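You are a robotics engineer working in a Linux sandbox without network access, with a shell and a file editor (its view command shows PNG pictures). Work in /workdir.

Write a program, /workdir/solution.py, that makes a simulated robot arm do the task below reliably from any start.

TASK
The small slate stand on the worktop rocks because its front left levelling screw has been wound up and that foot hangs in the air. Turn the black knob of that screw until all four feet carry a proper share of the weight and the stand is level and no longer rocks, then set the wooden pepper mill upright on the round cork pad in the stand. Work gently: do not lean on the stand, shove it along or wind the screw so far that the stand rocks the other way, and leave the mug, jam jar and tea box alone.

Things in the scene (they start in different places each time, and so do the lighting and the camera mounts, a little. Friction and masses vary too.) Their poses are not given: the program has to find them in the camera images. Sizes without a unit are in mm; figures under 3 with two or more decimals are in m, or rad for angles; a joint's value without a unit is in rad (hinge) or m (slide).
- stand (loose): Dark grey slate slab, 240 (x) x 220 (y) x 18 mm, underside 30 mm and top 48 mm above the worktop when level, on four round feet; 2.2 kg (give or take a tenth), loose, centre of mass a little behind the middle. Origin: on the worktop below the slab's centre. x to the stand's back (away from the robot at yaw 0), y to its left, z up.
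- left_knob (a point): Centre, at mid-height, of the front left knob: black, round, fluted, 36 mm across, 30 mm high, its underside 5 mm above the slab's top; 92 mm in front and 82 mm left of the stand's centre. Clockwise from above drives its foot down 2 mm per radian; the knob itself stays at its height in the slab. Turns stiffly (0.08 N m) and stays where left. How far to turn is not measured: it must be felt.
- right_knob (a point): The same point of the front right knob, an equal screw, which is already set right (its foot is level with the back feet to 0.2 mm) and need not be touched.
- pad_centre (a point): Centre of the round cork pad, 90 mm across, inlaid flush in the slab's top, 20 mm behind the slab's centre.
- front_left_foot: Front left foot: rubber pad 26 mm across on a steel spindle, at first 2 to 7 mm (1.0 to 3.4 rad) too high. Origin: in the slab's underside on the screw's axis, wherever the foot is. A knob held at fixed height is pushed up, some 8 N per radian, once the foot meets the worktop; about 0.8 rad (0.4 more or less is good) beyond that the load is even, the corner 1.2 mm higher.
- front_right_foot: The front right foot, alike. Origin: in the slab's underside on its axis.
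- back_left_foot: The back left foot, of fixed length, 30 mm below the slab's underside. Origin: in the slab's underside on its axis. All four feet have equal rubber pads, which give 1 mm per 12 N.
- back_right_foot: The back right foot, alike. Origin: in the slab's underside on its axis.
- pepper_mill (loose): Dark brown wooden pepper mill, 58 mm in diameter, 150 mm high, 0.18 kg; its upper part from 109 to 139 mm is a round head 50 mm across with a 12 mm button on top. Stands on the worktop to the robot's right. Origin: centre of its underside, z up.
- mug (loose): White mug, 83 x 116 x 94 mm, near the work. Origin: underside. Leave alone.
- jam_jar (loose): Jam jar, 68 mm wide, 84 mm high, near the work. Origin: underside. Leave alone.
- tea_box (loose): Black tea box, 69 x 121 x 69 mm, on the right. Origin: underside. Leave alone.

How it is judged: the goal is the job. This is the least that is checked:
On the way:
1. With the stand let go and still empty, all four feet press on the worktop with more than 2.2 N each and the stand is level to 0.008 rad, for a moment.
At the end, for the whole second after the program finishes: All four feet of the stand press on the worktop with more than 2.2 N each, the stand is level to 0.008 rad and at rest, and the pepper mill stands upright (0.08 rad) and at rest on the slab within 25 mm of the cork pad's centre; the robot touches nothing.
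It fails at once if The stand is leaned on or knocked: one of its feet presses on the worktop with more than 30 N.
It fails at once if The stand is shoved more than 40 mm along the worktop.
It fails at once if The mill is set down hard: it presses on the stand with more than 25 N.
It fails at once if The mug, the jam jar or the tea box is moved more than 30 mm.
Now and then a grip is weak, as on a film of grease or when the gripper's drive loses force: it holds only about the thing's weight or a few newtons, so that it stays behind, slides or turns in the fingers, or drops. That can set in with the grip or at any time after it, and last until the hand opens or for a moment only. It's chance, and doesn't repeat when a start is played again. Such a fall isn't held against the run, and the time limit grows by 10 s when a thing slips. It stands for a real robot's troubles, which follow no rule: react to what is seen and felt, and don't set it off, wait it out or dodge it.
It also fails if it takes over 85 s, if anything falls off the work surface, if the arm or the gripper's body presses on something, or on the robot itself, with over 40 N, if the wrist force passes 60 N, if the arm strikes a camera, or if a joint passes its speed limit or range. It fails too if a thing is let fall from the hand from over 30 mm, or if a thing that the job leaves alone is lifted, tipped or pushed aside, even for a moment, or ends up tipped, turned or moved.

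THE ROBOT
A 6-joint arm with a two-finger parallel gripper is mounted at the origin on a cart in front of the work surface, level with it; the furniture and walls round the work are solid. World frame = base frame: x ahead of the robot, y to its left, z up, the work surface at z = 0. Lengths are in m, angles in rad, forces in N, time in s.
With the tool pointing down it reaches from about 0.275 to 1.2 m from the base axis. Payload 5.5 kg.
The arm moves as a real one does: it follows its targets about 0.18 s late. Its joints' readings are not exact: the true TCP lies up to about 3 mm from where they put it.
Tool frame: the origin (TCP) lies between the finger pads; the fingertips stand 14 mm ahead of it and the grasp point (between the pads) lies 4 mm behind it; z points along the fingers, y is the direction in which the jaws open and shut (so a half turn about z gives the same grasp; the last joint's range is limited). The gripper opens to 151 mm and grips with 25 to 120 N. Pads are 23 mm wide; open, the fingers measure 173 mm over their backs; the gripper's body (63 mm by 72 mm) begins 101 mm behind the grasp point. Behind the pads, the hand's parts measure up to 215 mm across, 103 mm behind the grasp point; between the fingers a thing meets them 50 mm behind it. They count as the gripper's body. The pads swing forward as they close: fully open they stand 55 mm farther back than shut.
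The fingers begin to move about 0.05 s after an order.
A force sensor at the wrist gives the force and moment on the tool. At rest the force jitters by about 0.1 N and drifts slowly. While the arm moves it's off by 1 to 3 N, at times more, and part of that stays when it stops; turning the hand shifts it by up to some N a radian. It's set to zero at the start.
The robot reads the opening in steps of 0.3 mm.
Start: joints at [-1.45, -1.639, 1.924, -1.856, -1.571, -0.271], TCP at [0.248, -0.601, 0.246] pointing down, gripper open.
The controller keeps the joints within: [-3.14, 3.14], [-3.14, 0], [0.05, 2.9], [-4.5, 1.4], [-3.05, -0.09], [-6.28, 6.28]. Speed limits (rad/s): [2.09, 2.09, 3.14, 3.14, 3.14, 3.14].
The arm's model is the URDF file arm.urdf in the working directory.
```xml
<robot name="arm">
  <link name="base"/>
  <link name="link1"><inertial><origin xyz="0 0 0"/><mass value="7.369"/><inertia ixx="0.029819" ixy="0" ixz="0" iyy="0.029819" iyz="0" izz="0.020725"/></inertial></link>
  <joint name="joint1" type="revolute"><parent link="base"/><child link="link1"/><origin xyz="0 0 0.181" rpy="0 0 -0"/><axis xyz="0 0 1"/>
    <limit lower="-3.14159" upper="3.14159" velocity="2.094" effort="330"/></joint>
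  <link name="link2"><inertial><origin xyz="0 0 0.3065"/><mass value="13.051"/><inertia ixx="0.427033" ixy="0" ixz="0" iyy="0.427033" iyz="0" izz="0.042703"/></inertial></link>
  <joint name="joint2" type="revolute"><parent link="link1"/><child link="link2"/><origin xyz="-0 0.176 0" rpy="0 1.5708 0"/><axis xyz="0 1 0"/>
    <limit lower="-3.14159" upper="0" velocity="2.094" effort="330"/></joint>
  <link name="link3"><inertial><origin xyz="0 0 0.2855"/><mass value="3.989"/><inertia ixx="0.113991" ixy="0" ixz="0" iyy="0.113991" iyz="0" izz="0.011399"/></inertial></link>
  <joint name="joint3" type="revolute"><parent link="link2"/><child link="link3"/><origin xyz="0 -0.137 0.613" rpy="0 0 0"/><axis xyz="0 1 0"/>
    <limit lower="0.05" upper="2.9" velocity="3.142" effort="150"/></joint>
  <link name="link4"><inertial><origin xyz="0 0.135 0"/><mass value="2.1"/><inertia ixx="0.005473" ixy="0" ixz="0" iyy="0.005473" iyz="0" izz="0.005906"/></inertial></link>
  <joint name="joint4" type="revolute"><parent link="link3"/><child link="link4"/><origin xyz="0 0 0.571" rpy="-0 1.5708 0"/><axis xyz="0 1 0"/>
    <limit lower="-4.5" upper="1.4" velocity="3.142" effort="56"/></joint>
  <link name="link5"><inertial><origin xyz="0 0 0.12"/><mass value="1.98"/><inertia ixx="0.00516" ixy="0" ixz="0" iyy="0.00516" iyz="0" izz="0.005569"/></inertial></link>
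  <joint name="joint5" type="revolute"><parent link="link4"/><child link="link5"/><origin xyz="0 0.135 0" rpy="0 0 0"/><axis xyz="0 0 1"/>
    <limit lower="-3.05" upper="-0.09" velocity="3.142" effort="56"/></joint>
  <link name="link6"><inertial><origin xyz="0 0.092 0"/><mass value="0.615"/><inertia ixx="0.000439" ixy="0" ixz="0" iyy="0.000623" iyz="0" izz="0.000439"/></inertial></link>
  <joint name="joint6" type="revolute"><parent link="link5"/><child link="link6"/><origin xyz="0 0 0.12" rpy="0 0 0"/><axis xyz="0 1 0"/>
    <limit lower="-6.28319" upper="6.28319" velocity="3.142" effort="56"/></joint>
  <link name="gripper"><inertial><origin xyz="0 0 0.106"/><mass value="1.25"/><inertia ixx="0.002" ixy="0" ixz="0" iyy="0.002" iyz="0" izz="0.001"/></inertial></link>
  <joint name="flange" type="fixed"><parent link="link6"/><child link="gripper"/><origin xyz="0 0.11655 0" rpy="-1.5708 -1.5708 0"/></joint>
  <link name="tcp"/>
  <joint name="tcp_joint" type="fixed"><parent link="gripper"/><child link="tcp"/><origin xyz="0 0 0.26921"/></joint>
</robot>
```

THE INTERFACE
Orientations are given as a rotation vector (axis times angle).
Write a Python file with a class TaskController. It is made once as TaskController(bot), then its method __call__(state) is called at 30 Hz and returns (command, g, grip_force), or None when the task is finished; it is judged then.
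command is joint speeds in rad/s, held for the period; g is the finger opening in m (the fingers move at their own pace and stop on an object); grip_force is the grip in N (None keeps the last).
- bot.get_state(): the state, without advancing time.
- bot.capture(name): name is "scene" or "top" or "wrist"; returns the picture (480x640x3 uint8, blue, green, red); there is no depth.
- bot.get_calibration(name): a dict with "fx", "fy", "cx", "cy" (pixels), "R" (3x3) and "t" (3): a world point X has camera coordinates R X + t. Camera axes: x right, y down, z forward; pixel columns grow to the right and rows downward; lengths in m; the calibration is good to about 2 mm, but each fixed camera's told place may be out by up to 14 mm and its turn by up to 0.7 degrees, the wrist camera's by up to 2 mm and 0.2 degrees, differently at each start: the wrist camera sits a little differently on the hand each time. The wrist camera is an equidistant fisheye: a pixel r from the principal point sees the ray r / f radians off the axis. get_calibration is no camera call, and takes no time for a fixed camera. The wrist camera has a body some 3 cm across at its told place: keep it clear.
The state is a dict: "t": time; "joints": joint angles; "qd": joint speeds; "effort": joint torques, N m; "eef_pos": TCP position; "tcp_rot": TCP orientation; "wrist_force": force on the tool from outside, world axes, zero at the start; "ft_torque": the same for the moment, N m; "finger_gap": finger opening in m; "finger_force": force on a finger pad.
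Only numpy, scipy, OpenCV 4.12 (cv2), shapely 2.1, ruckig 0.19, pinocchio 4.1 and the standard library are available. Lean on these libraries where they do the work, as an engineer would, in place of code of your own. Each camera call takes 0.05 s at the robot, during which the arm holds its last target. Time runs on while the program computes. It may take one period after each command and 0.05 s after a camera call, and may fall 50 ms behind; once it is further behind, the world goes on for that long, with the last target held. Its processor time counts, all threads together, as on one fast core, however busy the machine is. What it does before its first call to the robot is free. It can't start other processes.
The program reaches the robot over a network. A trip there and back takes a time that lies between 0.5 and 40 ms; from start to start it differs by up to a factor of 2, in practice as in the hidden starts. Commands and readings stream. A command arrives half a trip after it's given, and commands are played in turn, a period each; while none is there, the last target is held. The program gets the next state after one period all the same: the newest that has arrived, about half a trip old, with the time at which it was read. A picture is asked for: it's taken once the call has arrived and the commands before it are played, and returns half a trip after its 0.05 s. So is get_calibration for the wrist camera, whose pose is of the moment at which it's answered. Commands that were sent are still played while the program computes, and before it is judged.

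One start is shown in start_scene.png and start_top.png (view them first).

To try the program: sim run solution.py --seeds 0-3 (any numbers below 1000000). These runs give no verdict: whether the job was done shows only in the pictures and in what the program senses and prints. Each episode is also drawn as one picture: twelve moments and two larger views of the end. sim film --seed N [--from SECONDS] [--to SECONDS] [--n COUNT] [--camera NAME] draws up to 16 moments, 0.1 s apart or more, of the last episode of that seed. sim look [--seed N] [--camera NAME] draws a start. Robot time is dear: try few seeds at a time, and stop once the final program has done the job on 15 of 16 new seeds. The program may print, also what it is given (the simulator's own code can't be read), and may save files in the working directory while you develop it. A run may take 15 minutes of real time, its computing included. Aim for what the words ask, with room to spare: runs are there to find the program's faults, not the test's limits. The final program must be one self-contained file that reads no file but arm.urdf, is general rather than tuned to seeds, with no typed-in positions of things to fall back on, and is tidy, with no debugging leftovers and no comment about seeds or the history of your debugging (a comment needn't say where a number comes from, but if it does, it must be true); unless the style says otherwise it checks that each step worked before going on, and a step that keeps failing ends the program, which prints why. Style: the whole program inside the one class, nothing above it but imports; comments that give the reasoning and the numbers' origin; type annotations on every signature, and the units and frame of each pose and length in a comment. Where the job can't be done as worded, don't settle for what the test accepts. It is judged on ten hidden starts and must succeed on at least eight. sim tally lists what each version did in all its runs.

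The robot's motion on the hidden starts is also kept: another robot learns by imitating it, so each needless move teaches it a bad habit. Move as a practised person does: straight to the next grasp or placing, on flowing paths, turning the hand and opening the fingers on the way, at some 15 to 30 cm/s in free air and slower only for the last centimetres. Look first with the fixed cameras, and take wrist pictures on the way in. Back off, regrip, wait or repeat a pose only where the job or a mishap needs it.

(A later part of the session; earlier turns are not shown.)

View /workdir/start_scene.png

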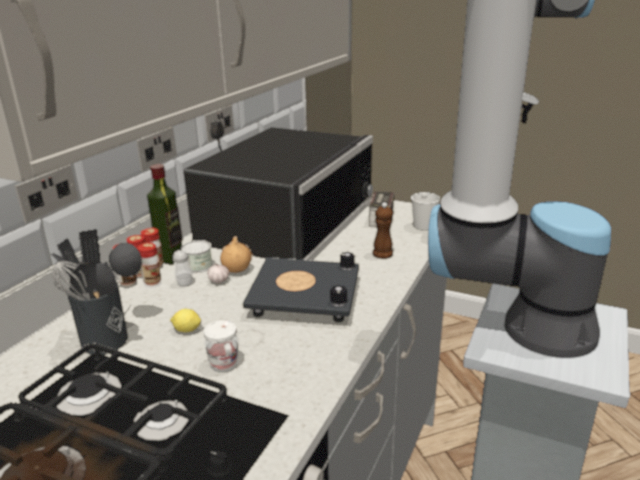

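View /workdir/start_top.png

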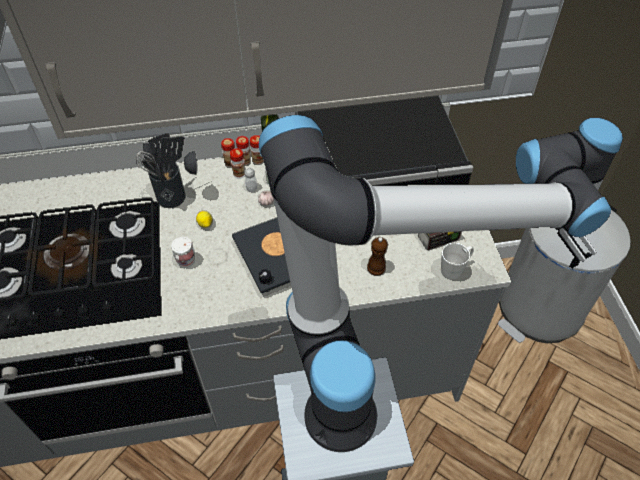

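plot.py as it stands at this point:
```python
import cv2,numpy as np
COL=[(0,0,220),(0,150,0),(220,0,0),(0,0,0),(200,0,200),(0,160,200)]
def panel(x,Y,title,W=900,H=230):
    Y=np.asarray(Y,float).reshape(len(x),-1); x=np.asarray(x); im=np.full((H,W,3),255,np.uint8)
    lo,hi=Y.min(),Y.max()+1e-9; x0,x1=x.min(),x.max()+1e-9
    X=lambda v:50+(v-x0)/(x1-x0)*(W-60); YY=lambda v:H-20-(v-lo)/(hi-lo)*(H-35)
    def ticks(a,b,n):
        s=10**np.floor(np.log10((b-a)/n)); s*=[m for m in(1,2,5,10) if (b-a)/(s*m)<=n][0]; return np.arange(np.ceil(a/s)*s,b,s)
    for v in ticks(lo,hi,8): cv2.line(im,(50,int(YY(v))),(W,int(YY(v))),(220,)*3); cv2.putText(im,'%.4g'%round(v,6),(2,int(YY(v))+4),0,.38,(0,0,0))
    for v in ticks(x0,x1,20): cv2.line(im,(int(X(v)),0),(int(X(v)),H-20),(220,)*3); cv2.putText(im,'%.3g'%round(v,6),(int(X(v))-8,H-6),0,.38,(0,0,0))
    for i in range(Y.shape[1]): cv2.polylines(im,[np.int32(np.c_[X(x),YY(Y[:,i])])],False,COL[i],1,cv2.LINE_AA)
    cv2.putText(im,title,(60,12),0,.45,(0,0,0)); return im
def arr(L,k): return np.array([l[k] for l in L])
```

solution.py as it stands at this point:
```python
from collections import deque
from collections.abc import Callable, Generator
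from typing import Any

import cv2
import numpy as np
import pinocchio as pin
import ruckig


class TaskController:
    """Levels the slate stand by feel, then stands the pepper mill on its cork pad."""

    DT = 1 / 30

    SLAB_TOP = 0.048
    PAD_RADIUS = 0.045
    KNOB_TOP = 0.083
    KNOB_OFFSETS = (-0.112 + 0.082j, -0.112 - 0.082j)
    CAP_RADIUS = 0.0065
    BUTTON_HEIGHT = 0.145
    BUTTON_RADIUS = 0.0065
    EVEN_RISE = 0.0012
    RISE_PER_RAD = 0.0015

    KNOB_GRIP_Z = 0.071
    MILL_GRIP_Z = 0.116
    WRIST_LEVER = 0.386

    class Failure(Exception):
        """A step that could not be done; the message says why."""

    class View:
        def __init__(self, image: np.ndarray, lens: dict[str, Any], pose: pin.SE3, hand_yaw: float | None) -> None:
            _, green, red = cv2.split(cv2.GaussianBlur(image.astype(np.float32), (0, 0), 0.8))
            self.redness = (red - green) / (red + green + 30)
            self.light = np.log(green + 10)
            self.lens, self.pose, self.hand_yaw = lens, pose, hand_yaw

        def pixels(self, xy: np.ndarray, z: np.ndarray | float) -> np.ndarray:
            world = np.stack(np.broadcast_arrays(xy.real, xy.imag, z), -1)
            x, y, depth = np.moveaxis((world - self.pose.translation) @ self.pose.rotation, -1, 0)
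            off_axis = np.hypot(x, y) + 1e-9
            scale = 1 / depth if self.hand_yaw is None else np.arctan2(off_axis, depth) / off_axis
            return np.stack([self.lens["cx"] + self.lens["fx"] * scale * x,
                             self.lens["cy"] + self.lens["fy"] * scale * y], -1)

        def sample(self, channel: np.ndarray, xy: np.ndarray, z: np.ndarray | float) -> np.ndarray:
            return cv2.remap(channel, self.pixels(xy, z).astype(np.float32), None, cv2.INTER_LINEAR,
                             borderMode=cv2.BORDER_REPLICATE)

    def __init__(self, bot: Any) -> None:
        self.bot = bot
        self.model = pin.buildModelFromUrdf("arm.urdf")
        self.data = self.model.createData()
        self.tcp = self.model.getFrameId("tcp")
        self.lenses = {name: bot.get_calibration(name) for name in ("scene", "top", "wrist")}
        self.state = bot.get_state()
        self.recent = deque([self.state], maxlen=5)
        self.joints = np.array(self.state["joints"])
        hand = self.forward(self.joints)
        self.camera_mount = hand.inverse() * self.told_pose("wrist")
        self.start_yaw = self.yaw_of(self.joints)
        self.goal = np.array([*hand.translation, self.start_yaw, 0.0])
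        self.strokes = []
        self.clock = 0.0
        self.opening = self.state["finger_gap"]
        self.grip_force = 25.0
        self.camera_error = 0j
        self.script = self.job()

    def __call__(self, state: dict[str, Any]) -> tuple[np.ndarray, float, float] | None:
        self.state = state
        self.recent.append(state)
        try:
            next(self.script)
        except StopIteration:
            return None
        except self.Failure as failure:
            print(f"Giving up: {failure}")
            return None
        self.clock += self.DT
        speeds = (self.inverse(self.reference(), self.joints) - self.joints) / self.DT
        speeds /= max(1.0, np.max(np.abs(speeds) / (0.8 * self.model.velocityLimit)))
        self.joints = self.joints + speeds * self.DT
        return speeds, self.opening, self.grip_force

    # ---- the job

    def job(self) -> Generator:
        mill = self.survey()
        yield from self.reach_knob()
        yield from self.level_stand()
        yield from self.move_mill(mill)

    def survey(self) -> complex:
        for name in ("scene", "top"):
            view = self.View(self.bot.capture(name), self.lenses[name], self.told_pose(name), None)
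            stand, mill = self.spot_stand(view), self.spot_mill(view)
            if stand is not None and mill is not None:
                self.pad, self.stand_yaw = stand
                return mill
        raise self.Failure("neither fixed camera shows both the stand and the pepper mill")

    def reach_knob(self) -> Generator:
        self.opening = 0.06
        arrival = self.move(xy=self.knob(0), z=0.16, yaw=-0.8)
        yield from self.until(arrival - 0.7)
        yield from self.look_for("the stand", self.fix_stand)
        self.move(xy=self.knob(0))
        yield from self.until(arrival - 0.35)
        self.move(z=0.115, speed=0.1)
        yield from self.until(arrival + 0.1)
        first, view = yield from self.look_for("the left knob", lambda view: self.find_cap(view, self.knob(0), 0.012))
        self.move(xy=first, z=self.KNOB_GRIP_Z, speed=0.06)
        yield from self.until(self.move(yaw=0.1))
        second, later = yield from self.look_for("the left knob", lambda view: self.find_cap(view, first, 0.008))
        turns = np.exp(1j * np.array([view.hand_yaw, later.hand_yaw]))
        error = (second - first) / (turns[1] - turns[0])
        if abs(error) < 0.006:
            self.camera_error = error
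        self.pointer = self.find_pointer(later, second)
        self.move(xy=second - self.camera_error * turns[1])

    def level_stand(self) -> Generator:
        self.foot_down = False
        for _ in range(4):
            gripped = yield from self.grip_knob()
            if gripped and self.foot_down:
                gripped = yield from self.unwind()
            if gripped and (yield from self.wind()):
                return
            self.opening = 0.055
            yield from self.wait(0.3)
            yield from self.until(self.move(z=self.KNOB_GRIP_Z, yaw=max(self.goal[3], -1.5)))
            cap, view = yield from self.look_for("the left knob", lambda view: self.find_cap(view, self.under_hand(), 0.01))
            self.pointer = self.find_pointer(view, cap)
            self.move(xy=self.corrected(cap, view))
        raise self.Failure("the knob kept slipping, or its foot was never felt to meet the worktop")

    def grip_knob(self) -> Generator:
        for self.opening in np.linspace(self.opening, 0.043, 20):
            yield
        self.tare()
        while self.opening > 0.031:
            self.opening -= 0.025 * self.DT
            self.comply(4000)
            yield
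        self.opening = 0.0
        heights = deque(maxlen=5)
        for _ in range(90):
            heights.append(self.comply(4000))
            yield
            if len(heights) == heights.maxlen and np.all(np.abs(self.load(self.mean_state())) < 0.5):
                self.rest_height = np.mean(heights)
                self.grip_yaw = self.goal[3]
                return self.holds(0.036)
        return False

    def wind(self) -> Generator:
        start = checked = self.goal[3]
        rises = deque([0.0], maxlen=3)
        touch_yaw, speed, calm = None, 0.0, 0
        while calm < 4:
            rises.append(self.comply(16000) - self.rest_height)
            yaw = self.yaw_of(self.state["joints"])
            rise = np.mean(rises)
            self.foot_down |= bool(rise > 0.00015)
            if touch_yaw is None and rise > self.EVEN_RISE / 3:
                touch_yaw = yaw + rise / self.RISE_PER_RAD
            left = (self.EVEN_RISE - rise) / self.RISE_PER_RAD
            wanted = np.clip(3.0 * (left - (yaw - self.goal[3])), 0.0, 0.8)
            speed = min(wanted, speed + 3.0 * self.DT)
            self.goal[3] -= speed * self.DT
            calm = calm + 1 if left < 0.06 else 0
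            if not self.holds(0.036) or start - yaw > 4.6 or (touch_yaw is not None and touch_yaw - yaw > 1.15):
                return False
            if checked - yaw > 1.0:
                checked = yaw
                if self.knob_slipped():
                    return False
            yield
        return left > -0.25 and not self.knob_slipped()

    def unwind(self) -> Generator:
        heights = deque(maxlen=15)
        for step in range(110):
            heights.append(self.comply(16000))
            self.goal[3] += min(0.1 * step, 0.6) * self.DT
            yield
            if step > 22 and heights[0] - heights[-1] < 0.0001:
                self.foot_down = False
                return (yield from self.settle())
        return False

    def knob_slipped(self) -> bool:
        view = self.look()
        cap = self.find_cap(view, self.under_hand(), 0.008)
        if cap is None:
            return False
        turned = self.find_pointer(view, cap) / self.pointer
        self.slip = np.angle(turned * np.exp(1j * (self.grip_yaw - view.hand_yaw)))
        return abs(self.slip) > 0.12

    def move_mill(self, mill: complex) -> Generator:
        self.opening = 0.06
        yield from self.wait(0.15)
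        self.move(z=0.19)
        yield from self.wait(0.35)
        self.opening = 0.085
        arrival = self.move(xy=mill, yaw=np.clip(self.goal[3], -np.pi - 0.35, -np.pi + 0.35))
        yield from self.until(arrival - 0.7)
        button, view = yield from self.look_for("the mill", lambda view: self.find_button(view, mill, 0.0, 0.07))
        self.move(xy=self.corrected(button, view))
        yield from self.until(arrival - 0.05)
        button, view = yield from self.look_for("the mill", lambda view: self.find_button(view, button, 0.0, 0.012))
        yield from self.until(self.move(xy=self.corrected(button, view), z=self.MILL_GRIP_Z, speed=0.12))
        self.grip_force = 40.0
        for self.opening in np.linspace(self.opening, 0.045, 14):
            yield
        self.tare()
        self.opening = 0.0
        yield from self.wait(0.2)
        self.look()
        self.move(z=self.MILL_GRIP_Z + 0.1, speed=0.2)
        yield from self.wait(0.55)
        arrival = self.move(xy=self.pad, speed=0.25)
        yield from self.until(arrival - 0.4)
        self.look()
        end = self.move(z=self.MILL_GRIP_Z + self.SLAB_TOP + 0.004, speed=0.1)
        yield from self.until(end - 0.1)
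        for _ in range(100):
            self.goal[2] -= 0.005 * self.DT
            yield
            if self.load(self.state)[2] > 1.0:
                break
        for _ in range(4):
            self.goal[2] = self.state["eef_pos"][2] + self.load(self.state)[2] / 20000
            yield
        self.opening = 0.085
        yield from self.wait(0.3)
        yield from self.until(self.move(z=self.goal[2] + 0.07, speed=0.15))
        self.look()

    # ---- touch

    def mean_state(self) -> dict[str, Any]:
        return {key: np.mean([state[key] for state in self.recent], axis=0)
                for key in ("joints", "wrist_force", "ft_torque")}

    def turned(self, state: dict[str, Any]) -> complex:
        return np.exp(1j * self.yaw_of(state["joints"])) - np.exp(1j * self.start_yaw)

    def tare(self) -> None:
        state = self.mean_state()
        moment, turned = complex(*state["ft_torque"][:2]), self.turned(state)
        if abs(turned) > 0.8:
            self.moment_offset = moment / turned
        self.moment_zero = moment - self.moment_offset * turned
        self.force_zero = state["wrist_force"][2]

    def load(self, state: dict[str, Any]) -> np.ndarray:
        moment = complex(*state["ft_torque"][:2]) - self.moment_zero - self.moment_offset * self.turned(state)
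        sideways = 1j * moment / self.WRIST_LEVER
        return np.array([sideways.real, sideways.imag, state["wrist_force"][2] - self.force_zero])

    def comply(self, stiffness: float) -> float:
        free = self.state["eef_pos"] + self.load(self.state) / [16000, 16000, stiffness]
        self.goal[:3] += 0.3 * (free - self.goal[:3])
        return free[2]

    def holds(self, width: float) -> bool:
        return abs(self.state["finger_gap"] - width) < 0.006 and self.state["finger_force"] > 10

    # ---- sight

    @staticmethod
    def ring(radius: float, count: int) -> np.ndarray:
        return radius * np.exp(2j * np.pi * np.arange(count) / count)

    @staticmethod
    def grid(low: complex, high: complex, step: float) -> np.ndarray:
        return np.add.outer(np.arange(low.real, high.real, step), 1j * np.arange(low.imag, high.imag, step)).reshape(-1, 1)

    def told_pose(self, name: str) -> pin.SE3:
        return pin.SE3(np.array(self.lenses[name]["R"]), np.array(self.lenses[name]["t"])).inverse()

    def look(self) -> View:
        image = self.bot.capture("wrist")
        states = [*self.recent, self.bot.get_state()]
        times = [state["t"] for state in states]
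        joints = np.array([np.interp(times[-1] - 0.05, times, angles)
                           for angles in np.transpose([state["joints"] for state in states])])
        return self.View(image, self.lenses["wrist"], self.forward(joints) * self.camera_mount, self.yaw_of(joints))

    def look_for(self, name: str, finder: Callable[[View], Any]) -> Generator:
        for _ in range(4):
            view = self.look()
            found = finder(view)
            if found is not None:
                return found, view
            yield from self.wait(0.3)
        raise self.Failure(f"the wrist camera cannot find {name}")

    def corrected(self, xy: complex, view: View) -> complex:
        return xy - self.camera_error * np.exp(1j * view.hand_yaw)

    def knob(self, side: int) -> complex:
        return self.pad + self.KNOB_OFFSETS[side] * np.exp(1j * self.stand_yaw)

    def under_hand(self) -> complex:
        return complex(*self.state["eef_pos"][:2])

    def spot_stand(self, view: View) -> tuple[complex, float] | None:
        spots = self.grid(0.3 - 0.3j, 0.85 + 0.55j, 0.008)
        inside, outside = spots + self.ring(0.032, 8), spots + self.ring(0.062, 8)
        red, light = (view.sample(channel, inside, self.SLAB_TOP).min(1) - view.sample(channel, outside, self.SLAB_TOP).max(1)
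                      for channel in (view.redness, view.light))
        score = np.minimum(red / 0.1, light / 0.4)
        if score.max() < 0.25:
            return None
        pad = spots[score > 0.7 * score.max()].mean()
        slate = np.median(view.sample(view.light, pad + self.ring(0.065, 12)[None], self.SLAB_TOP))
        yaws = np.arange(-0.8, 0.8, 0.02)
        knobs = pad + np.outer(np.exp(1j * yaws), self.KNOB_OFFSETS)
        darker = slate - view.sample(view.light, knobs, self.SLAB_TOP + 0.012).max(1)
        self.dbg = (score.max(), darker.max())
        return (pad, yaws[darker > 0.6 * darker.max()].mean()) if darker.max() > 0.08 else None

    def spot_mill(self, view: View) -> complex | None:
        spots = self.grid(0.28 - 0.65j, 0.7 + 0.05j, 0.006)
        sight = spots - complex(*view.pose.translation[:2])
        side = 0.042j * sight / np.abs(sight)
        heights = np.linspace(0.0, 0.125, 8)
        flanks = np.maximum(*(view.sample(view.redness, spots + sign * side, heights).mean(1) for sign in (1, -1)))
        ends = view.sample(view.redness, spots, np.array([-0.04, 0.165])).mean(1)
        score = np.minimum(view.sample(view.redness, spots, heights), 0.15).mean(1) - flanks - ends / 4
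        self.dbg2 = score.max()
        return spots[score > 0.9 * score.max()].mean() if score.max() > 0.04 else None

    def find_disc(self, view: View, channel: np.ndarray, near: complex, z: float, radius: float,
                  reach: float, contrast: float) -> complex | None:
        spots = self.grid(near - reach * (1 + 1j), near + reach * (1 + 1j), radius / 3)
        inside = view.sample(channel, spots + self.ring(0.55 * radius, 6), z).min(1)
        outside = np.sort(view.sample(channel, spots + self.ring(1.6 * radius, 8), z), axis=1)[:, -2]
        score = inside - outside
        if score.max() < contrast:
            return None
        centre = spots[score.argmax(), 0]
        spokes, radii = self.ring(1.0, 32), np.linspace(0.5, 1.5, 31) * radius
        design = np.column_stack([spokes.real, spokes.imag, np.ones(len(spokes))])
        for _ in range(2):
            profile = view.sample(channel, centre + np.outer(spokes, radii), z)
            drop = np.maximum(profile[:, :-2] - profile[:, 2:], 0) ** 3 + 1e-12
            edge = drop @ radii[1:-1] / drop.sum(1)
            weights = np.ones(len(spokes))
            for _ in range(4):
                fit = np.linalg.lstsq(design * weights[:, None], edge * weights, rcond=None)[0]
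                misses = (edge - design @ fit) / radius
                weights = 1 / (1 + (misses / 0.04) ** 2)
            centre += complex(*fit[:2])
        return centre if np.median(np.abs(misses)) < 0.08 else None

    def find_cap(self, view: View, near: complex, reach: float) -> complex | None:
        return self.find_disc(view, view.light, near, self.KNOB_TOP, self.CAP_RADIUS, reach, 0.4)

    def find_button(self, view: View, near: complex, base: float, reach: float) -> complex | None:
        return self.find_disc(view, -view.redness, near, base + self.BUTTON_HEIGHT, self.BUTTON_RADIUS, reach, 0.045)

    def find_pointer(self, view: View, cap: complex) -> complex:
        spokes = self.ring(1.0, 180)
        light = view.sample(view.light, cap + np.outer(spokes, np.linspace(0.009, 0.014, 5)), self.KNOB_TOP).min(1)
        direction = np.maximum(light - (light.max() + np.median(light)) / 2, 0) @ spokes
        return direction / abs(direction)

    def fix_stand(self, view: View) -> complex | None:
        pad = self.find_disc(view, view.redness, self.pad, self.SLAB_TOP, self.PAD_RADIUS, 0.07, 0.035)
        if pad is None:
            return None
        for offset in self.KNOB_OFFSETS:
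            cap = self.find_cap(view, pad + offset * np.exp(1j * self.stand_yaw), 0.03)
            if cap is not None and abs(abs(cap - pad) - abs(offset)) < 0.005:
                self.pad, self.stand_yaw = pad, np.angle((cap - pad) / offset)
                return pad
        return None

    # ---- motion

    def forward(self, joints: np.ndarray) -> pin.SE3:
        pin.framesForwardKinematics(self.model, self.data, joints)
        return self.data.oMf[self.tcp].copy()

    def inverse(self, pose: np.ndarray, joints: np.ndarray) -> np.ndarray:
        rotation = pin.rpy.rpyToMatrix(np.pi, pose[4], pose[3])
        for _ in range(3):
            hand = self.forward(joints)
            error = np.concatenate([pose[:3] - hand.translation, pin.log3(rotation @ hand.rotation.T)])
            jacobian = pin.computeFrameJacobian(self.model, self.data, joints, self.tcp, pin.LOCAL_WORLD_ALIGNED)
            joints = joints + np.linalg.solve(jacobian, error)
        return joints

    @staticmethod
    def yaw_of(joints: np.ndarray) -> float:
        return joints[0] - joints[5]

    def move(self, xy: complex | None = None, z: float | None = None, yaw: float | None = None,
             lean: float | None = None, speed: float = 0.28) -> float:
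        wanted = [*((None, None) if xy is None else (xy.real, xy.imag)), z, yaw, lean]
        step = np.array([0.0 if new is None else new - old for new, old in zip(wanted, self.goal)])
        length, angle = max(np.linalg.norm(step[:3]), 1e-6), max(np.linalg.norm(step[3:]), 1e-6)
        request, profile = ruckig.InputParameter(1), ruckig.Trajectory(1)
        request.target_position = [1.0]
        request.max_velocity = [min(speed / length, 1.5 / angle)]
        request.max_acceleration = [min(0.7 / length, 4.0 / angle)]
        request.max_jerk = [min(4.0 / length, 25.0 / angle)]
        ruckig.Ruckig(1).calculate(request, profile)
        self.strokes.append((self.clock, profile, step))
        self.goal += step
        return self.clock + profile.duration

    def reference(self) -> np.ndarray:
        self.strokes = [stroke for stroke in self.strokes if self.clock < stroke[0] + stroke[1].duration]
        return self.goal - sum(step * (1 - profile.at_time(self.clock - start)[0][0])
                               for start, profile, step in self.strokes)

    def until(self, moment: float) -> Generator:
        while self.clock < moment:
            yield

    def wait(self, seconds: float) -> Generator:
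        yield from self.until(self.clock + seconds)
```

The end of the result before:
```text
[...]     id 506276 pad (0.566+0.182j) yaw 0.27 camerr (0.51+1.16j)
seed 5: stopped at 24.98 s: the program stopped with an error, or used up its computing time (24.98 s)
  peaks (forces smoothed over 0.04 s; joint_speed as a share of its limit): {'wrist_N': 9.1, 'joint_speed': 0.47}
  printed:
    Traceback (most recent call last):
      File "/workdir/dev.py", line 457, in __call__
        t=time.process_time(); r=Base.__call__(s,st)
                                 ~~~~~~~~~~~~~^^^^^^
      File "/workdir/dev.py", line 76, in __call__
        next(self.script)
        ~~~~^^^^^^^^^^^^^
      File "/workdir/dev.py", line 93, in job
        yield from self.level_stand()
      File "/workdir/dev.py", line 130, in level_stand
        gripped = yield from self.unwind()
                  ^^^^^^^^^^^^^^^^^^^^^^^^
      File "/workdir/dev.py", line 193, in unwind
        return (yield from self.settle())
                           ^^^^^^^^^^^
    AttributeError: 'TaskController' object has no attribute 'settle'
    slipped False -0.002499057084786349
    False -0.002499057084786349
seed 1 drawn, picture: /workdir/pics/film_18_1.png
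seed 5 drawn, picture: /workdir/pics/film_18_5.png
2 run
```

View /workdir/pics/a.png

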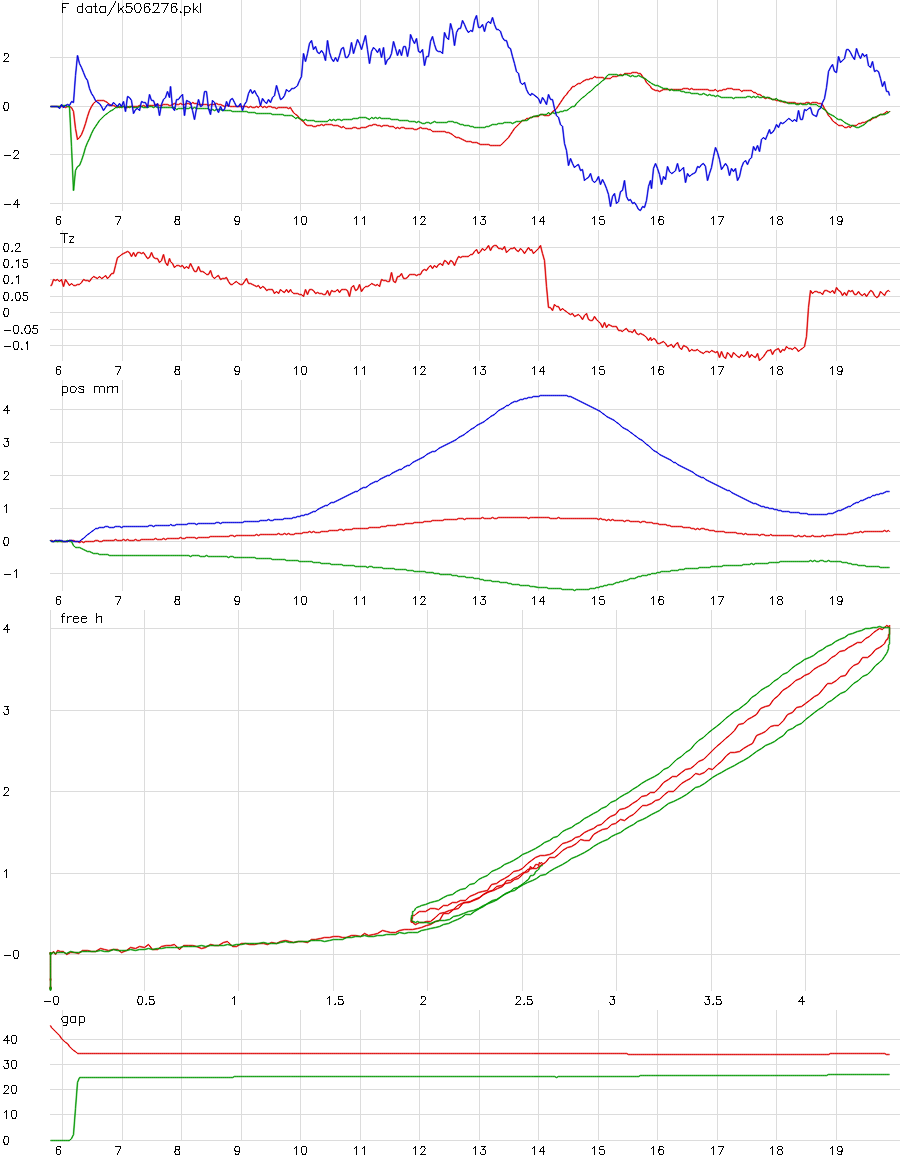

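```bash
cd /workdir; cat > pm.py <<'E'
import pickle,sys;from plot import *
C=[]
for f in sys.argv[1:]:
    d=pickle.load(open(f,'rb')); L=[l for l in d['log'] if 'mill' in l['tag']]; t=arr(L,'t');W=1800//max(len(sys.argv)-1,2)
    P=arr(L,'eef_pos')
    C.append(np.vstack([panel(t,arr(L,'load'),'F '+f,W),panel(t,P[:,2],'z',W),panel(t[1:],np.linalg.norm(np.diff(P,axis=0),axis=1)/np.diff(t),'speed',W),panel(t,np.c_[arr(L,'finger_gap')*1e3,arr(L,'finger_force')],'gap',W)]))
cv2.imwrite('pics/b.png',np.hstack(C))
E
python pm.py data/k506276.pkl; python -c "
import pickle;from plot import *
from scipy.ndimage import uniform_filter1d as U
d=pickle.load(open('data/k506276.pkl','rb')); L=[l for l in d['log'] if 'level' in l['tag']][16:]; t=arr(L,'t')
q=arr(L,'joints'); psi=q[:,0]-q[:,5]; F=arr(L,'wrist_force'); Fc=F[:,0]+1j*F[:,1]
e=np.exp(1j*psi)-np.exp(-1.179j); Fc=Fc-Fc[:10].mean()/e[0]*e; ld=arr(L,'load'); M=(ld[:,0]+1j*ld[:,1]-Fc)*.386
a=np.vstack([panel(t,U(np.c_[M.real,M.imag],20,axis=0),'M'),panel(t,U(np.c_[Fc.real,Fc.imag,ld[:,2]],20,axis=0),'F')])
b=cv2.imread('pics/b.png'); cv2.imwrite('pics/b.png',np.hstack([b,np.vstack([a,a*0])]))
cv2.imwrite('pics/a.png',np.hstack([s['img'] for s in d['shots'][-3:]]))
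print(max(l['cpu'] for l in d['log'][1:]))
"
```

View /workdir/pics/b.png

View /workdir/pics/a.png

View /workdir/pics/film_18_1.png

```text
0.01995962000000001
```

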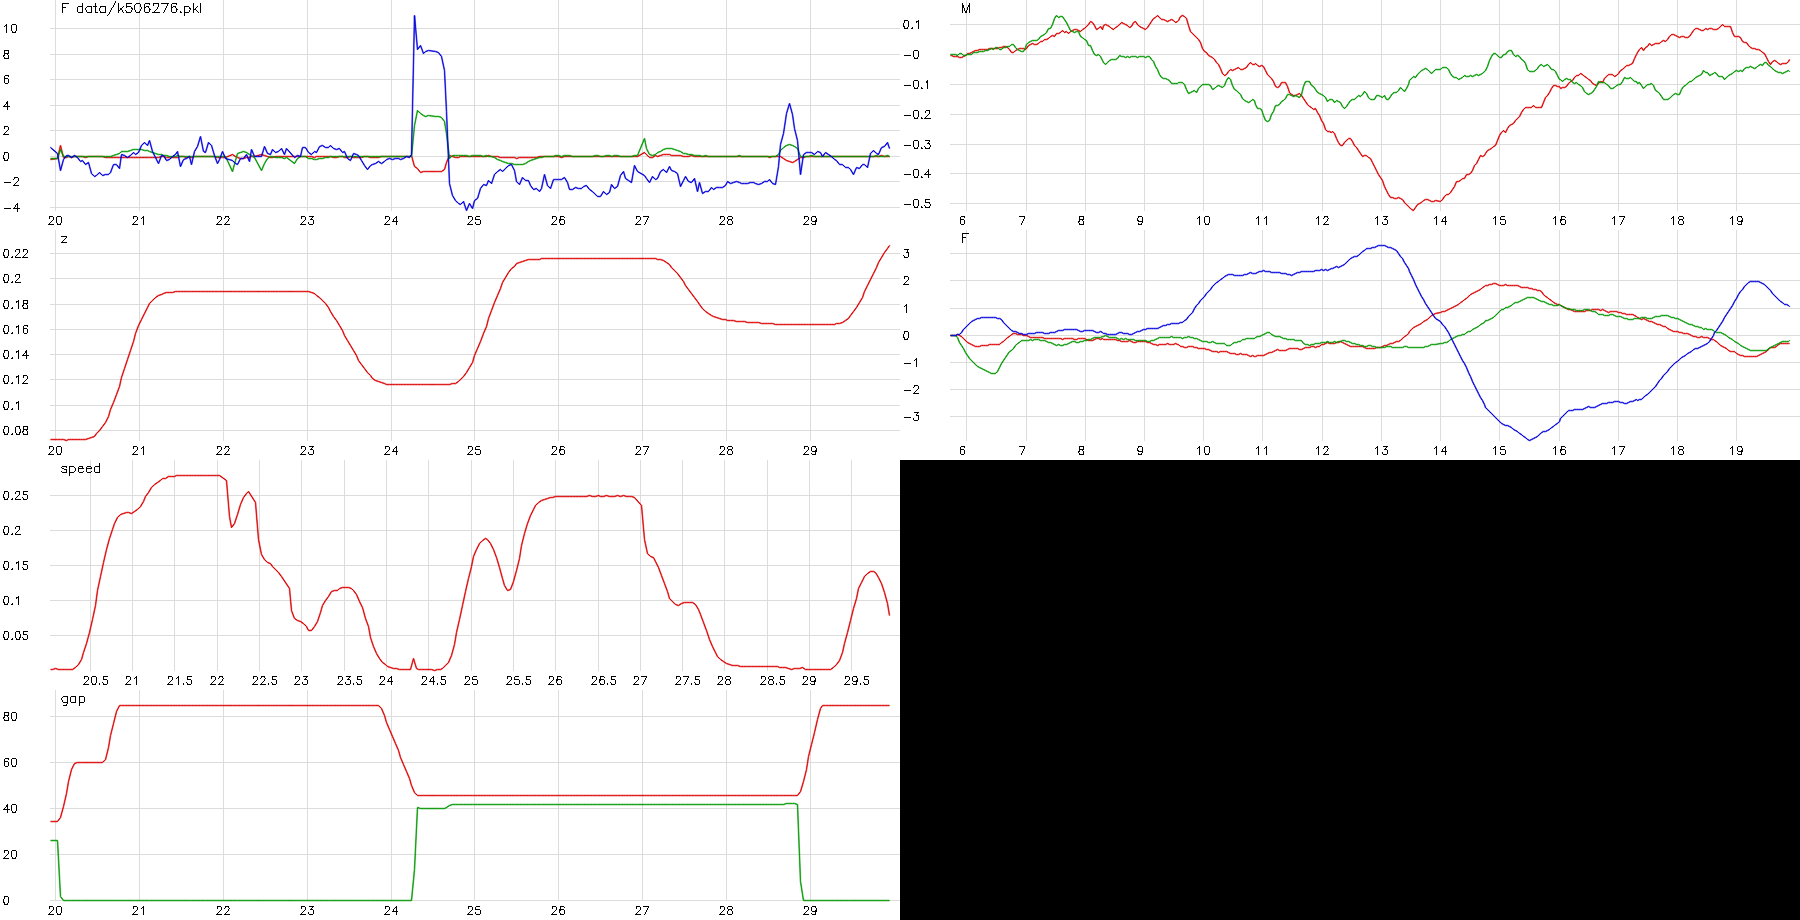

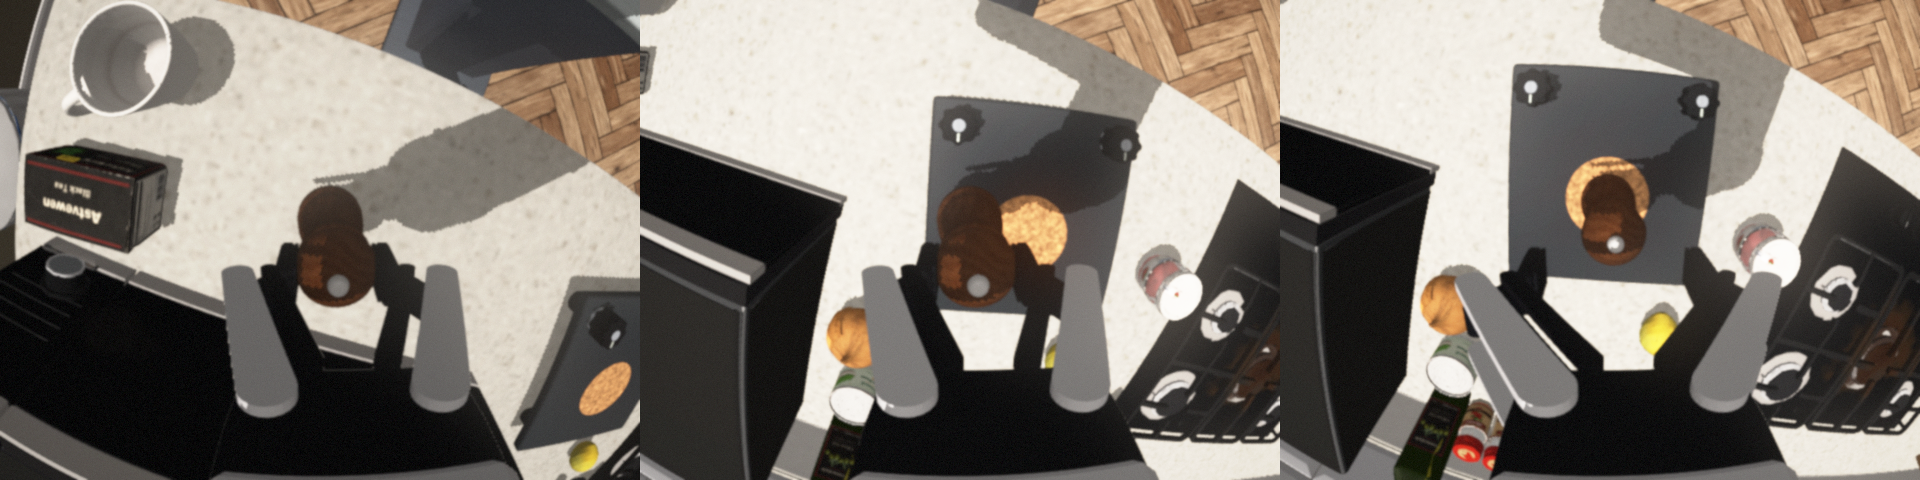

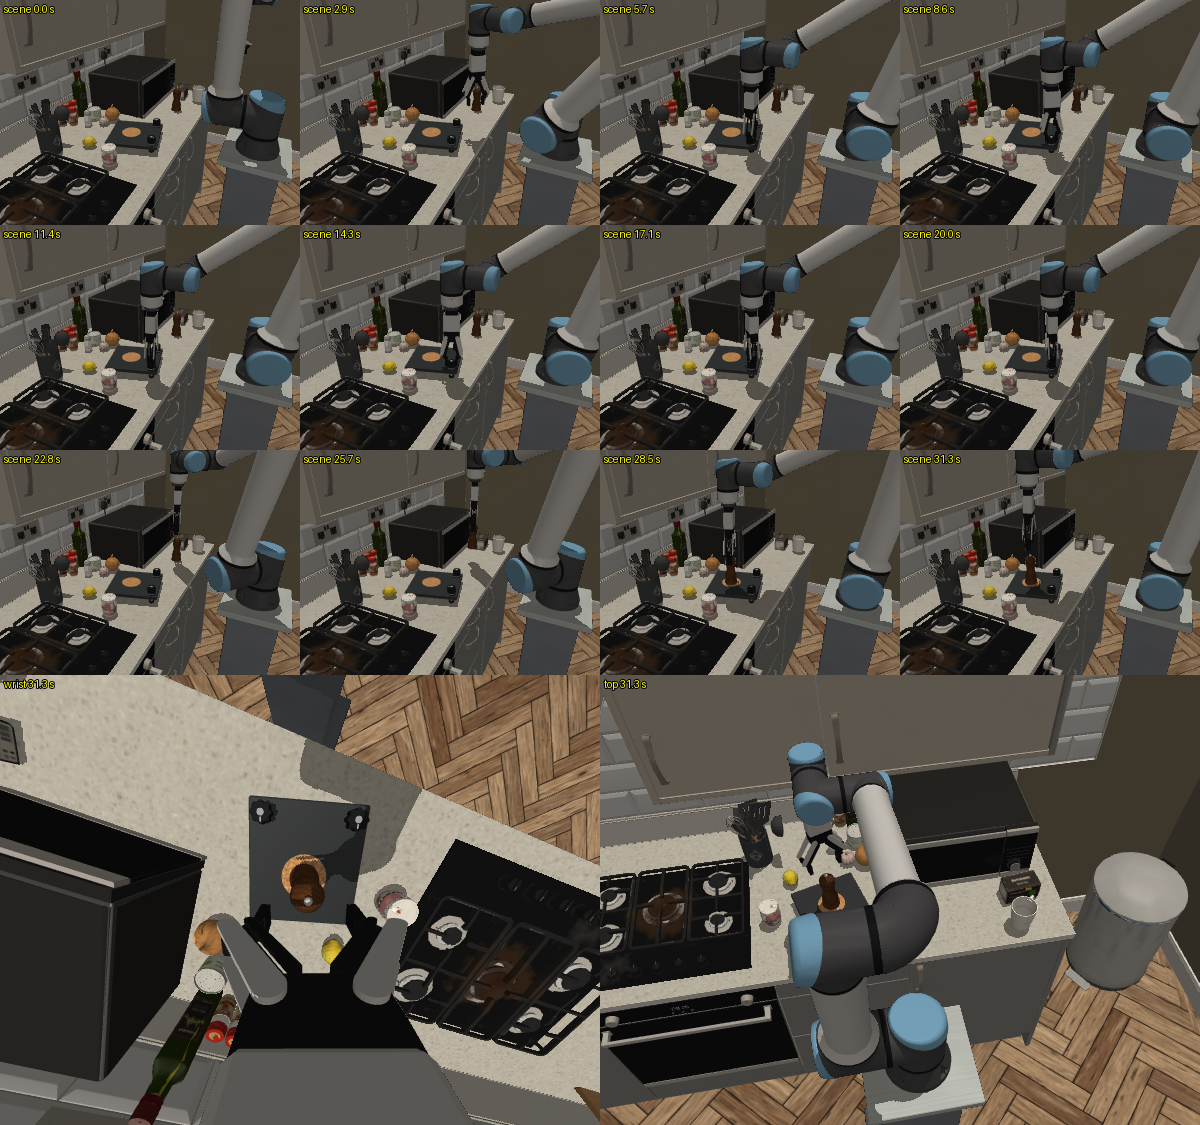

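```bash
cd /workdir; python - <<'E'
t=open('solution.py').read()
a=t.index("    def grip_knob"); b=t.index("    def knob_slipped")
t=t[:a]+'''    def grip_knob(self) -> Generator:
        yield from self.close_to(0.043, 0.65)
        self.tare()
        self.grip_yaw = self.goal[3]
        while self.opening > 0.031:
            self.opening -= 0.025 * self.DT
            self.comply(4000)
            yield
        self.opening = 0.0
        return (yield from self.settle())

    def settle(self) -> Generator:
        heights = deque(maxlen=5)
        for _ in range(90):
            heights.append(self.comply(4000))
            yield
            if len(heights) == heights.maxlen and np.all(np.abs(self.load(self.mean_state())) < 0.5):
                self.rest_height = np.mean(heights)
                return self.holds(0.036)
        return False

    def wind(self) -> Generator:
        start = checked = self.goal[3]
        angles, rises = [], []
        speed, calm = 0.0, 0
        while calm < 4:
            yaw = self.yaw_of(self.state["joints"])
            angles.append(start - yaw)
            rises.append(self.comply(16000) - self.rest_height)
            touch = angles[np.argmin(np.array(rises) - np.array(angles) * self.RISE_PER_RAD / 2)]
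            by_angle = angles[-1] - touch
            by_rise = np.mean(rises[-3:]) / self.RISE_PER_RAD
            self.foot_down |= bool(by_angle > 0.12)
            left = self.EVEN_TURN - max(by_angle, by_rise)
            wanted = np.clip(3.0 * (left - (yaw - self.goal[3])), 0.0, 0.8)
            speed = min(wanted, speed + 3.0 * self.DT)
            self.goal[3] -= speed * self.DT
            calm = calm + 1 if left < 0.06 else 0
            if not self.holds(0.036) or angles[-1] > 4.6:
                return False
            if checked - yaw > 1.0 and left > 0.4:
                checked = yaw
                if self.knob_slipped():
                    return False
            yield
        self.result = (touch, by_angle, by_rise)
        return left > -0.25 and abs(by_angle - by_rise) < 0.35 and not self.knob_slipped()

    def unwind(self) -> Generator:
        heights = deque(maxlen=15)
        for step in range(110):
            heights.append(self.comply(16000))
            self.goal[3] += min(0.1 * step, 0.6) * self.DT
            yield
            if step > 22 and heights[0] - heights[-1] < 0.00015:
                self.foot_down = False
                return (yield from self.settle())
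        return False

'''+t[b:]
t=t.replace("    EVEN_RISE = 0.0012\n","    EVEN_TURN = 0.8\n")
t=t.replace('''    def until(self''','''    def close_to(self, opening: float, seconds: float) -> Generator:
        for step in np.linspace(self.opening, opening, round(seconds / self.DT)):
            self.opening = step
            yield

    def halt(self) -> Generator:
        for pace in np.linspace(1.0, 0.0, 6)[1:-1]:
            self.clock -= (1 - pace) * self.DT
            yield
        self.goal = self.reference()
        self.strokes = []

    def until(self''')
open('solution.py','w').write(t)
h=open('harness.txt').read()
h=h.replace("        t=time.process_time(); r=Base.__call__(s,st)\n","""        t=time.process_time()
        try: r=Base.__call__(s,st)
        except Exception:
            import traceback; print(traceback.format_exc()); r=None
""").replace("print('id',k,","print('id',k,'wind',np.round(getattr(s,'result',0),2),")
open('harness.txt','w').write(h)
E
cat solution.py harness.txt > dev.py; cat >> dev.py <<'E'
class TaskController(Logged):
    PREFIX='d'
    def job(s):
        mill=s.survey(); k=int(abs(s.lenses['scene']['t'][0])*1e6)
        s.opening=.085; a=s.move(xy=mill,z=.2,yaw=-np.pi); yield from s.until(a)
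        b,v=yield from s.look_for('m',lambda v:s.find_button(v,mill,0,.07))
        s.fix_stand(v)
        yield from s.until(s.move(xy=b)); yield from s.until(s.move(z=s.MILL_GRIP_Z,speed=.12))
        s.opening=0; yield from s.wait(.5); s.look()
        s.move(z=s.MILL_GRIP_Z+.1,speed=.2); yield from s.wait(.45)
        a=s.move(xy=s.pad,speed=.25); yield from s.until(s.clock+(a-s.clock)*(.3+.3*(k%3)))
        s.opening=.053; yield from s.wait(.2); s.opening=0; yield from s.halt()
        s.opening=.085; yield from s.until(s.move(z=.28)); yield from s.until(s.move(xy=.55+1j*s.goal[1]))
        for i in range(3): yield from s.wait(.7); s.look()
E
sim run dev.py --seeds 20-23; python -c "
import pickle,glob,cv2,numpy as np
cv2.imwrite('pics/a.png',np.vstack([np.hstack([s['img'] for s in pickle.load(open(f,'rb'))['shots'][-3:]]) for f in sorted(glob.glob('data/d*.pkl'))]))"
```

View /workdir/pics/a.png

```text
seed 20: ran (11.78 s)
  peaks (forces smoothed over 0.04 s; joint_speed as a share of its limit): {'wrist_N': 7.12, 'joint_speed': 0.55}
  printed:
    id 481838 wind 0 pad (0.552+0.122j) yaw 0.02 camerr 0j
seed 21: ran (11.55 s)
  peaks (forces smoothed over 0.04 s; joint_speed as a share of its limit): {'wrist_N': 7.67, 'joint_speed': 0.6}
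  printed:
    id 479425 wind 0 pad (0.58+0.16j) yaw -0.24 camerr 0j
seed 22: ran (11.26 s)
  peaks (forces smoothed over 0.04 s; joint_speed as a share of its limit): {'wrist_N': 5.69, 'joint_speed': 0.53}
  printed:
    id 469345 wind 0 pad (0.556+0.094j) yaw 0.1 camerr 0j
seed 23: ran (11.95 s)
  peaks (forces smoothed over 0.04 s; joint_speed as a share of its limit): {'wrist_N': 8.01, 'joint_speed': 0.58}
  printed:
    id 458288 wind 0 pad (0.556+0.115j) yaw -0.11 camerr 0j
seed 20 drawn, picture: /workdir/pics/film_22_20.png
seed 21 drawn, picture: /workdir/pics/film_22_21.png
seed 22 drawn, picture: /workdir/pics/film_22_22.png
seed 23 drawn, picture: /workdir/pics/film_22_23.png
4 run
```

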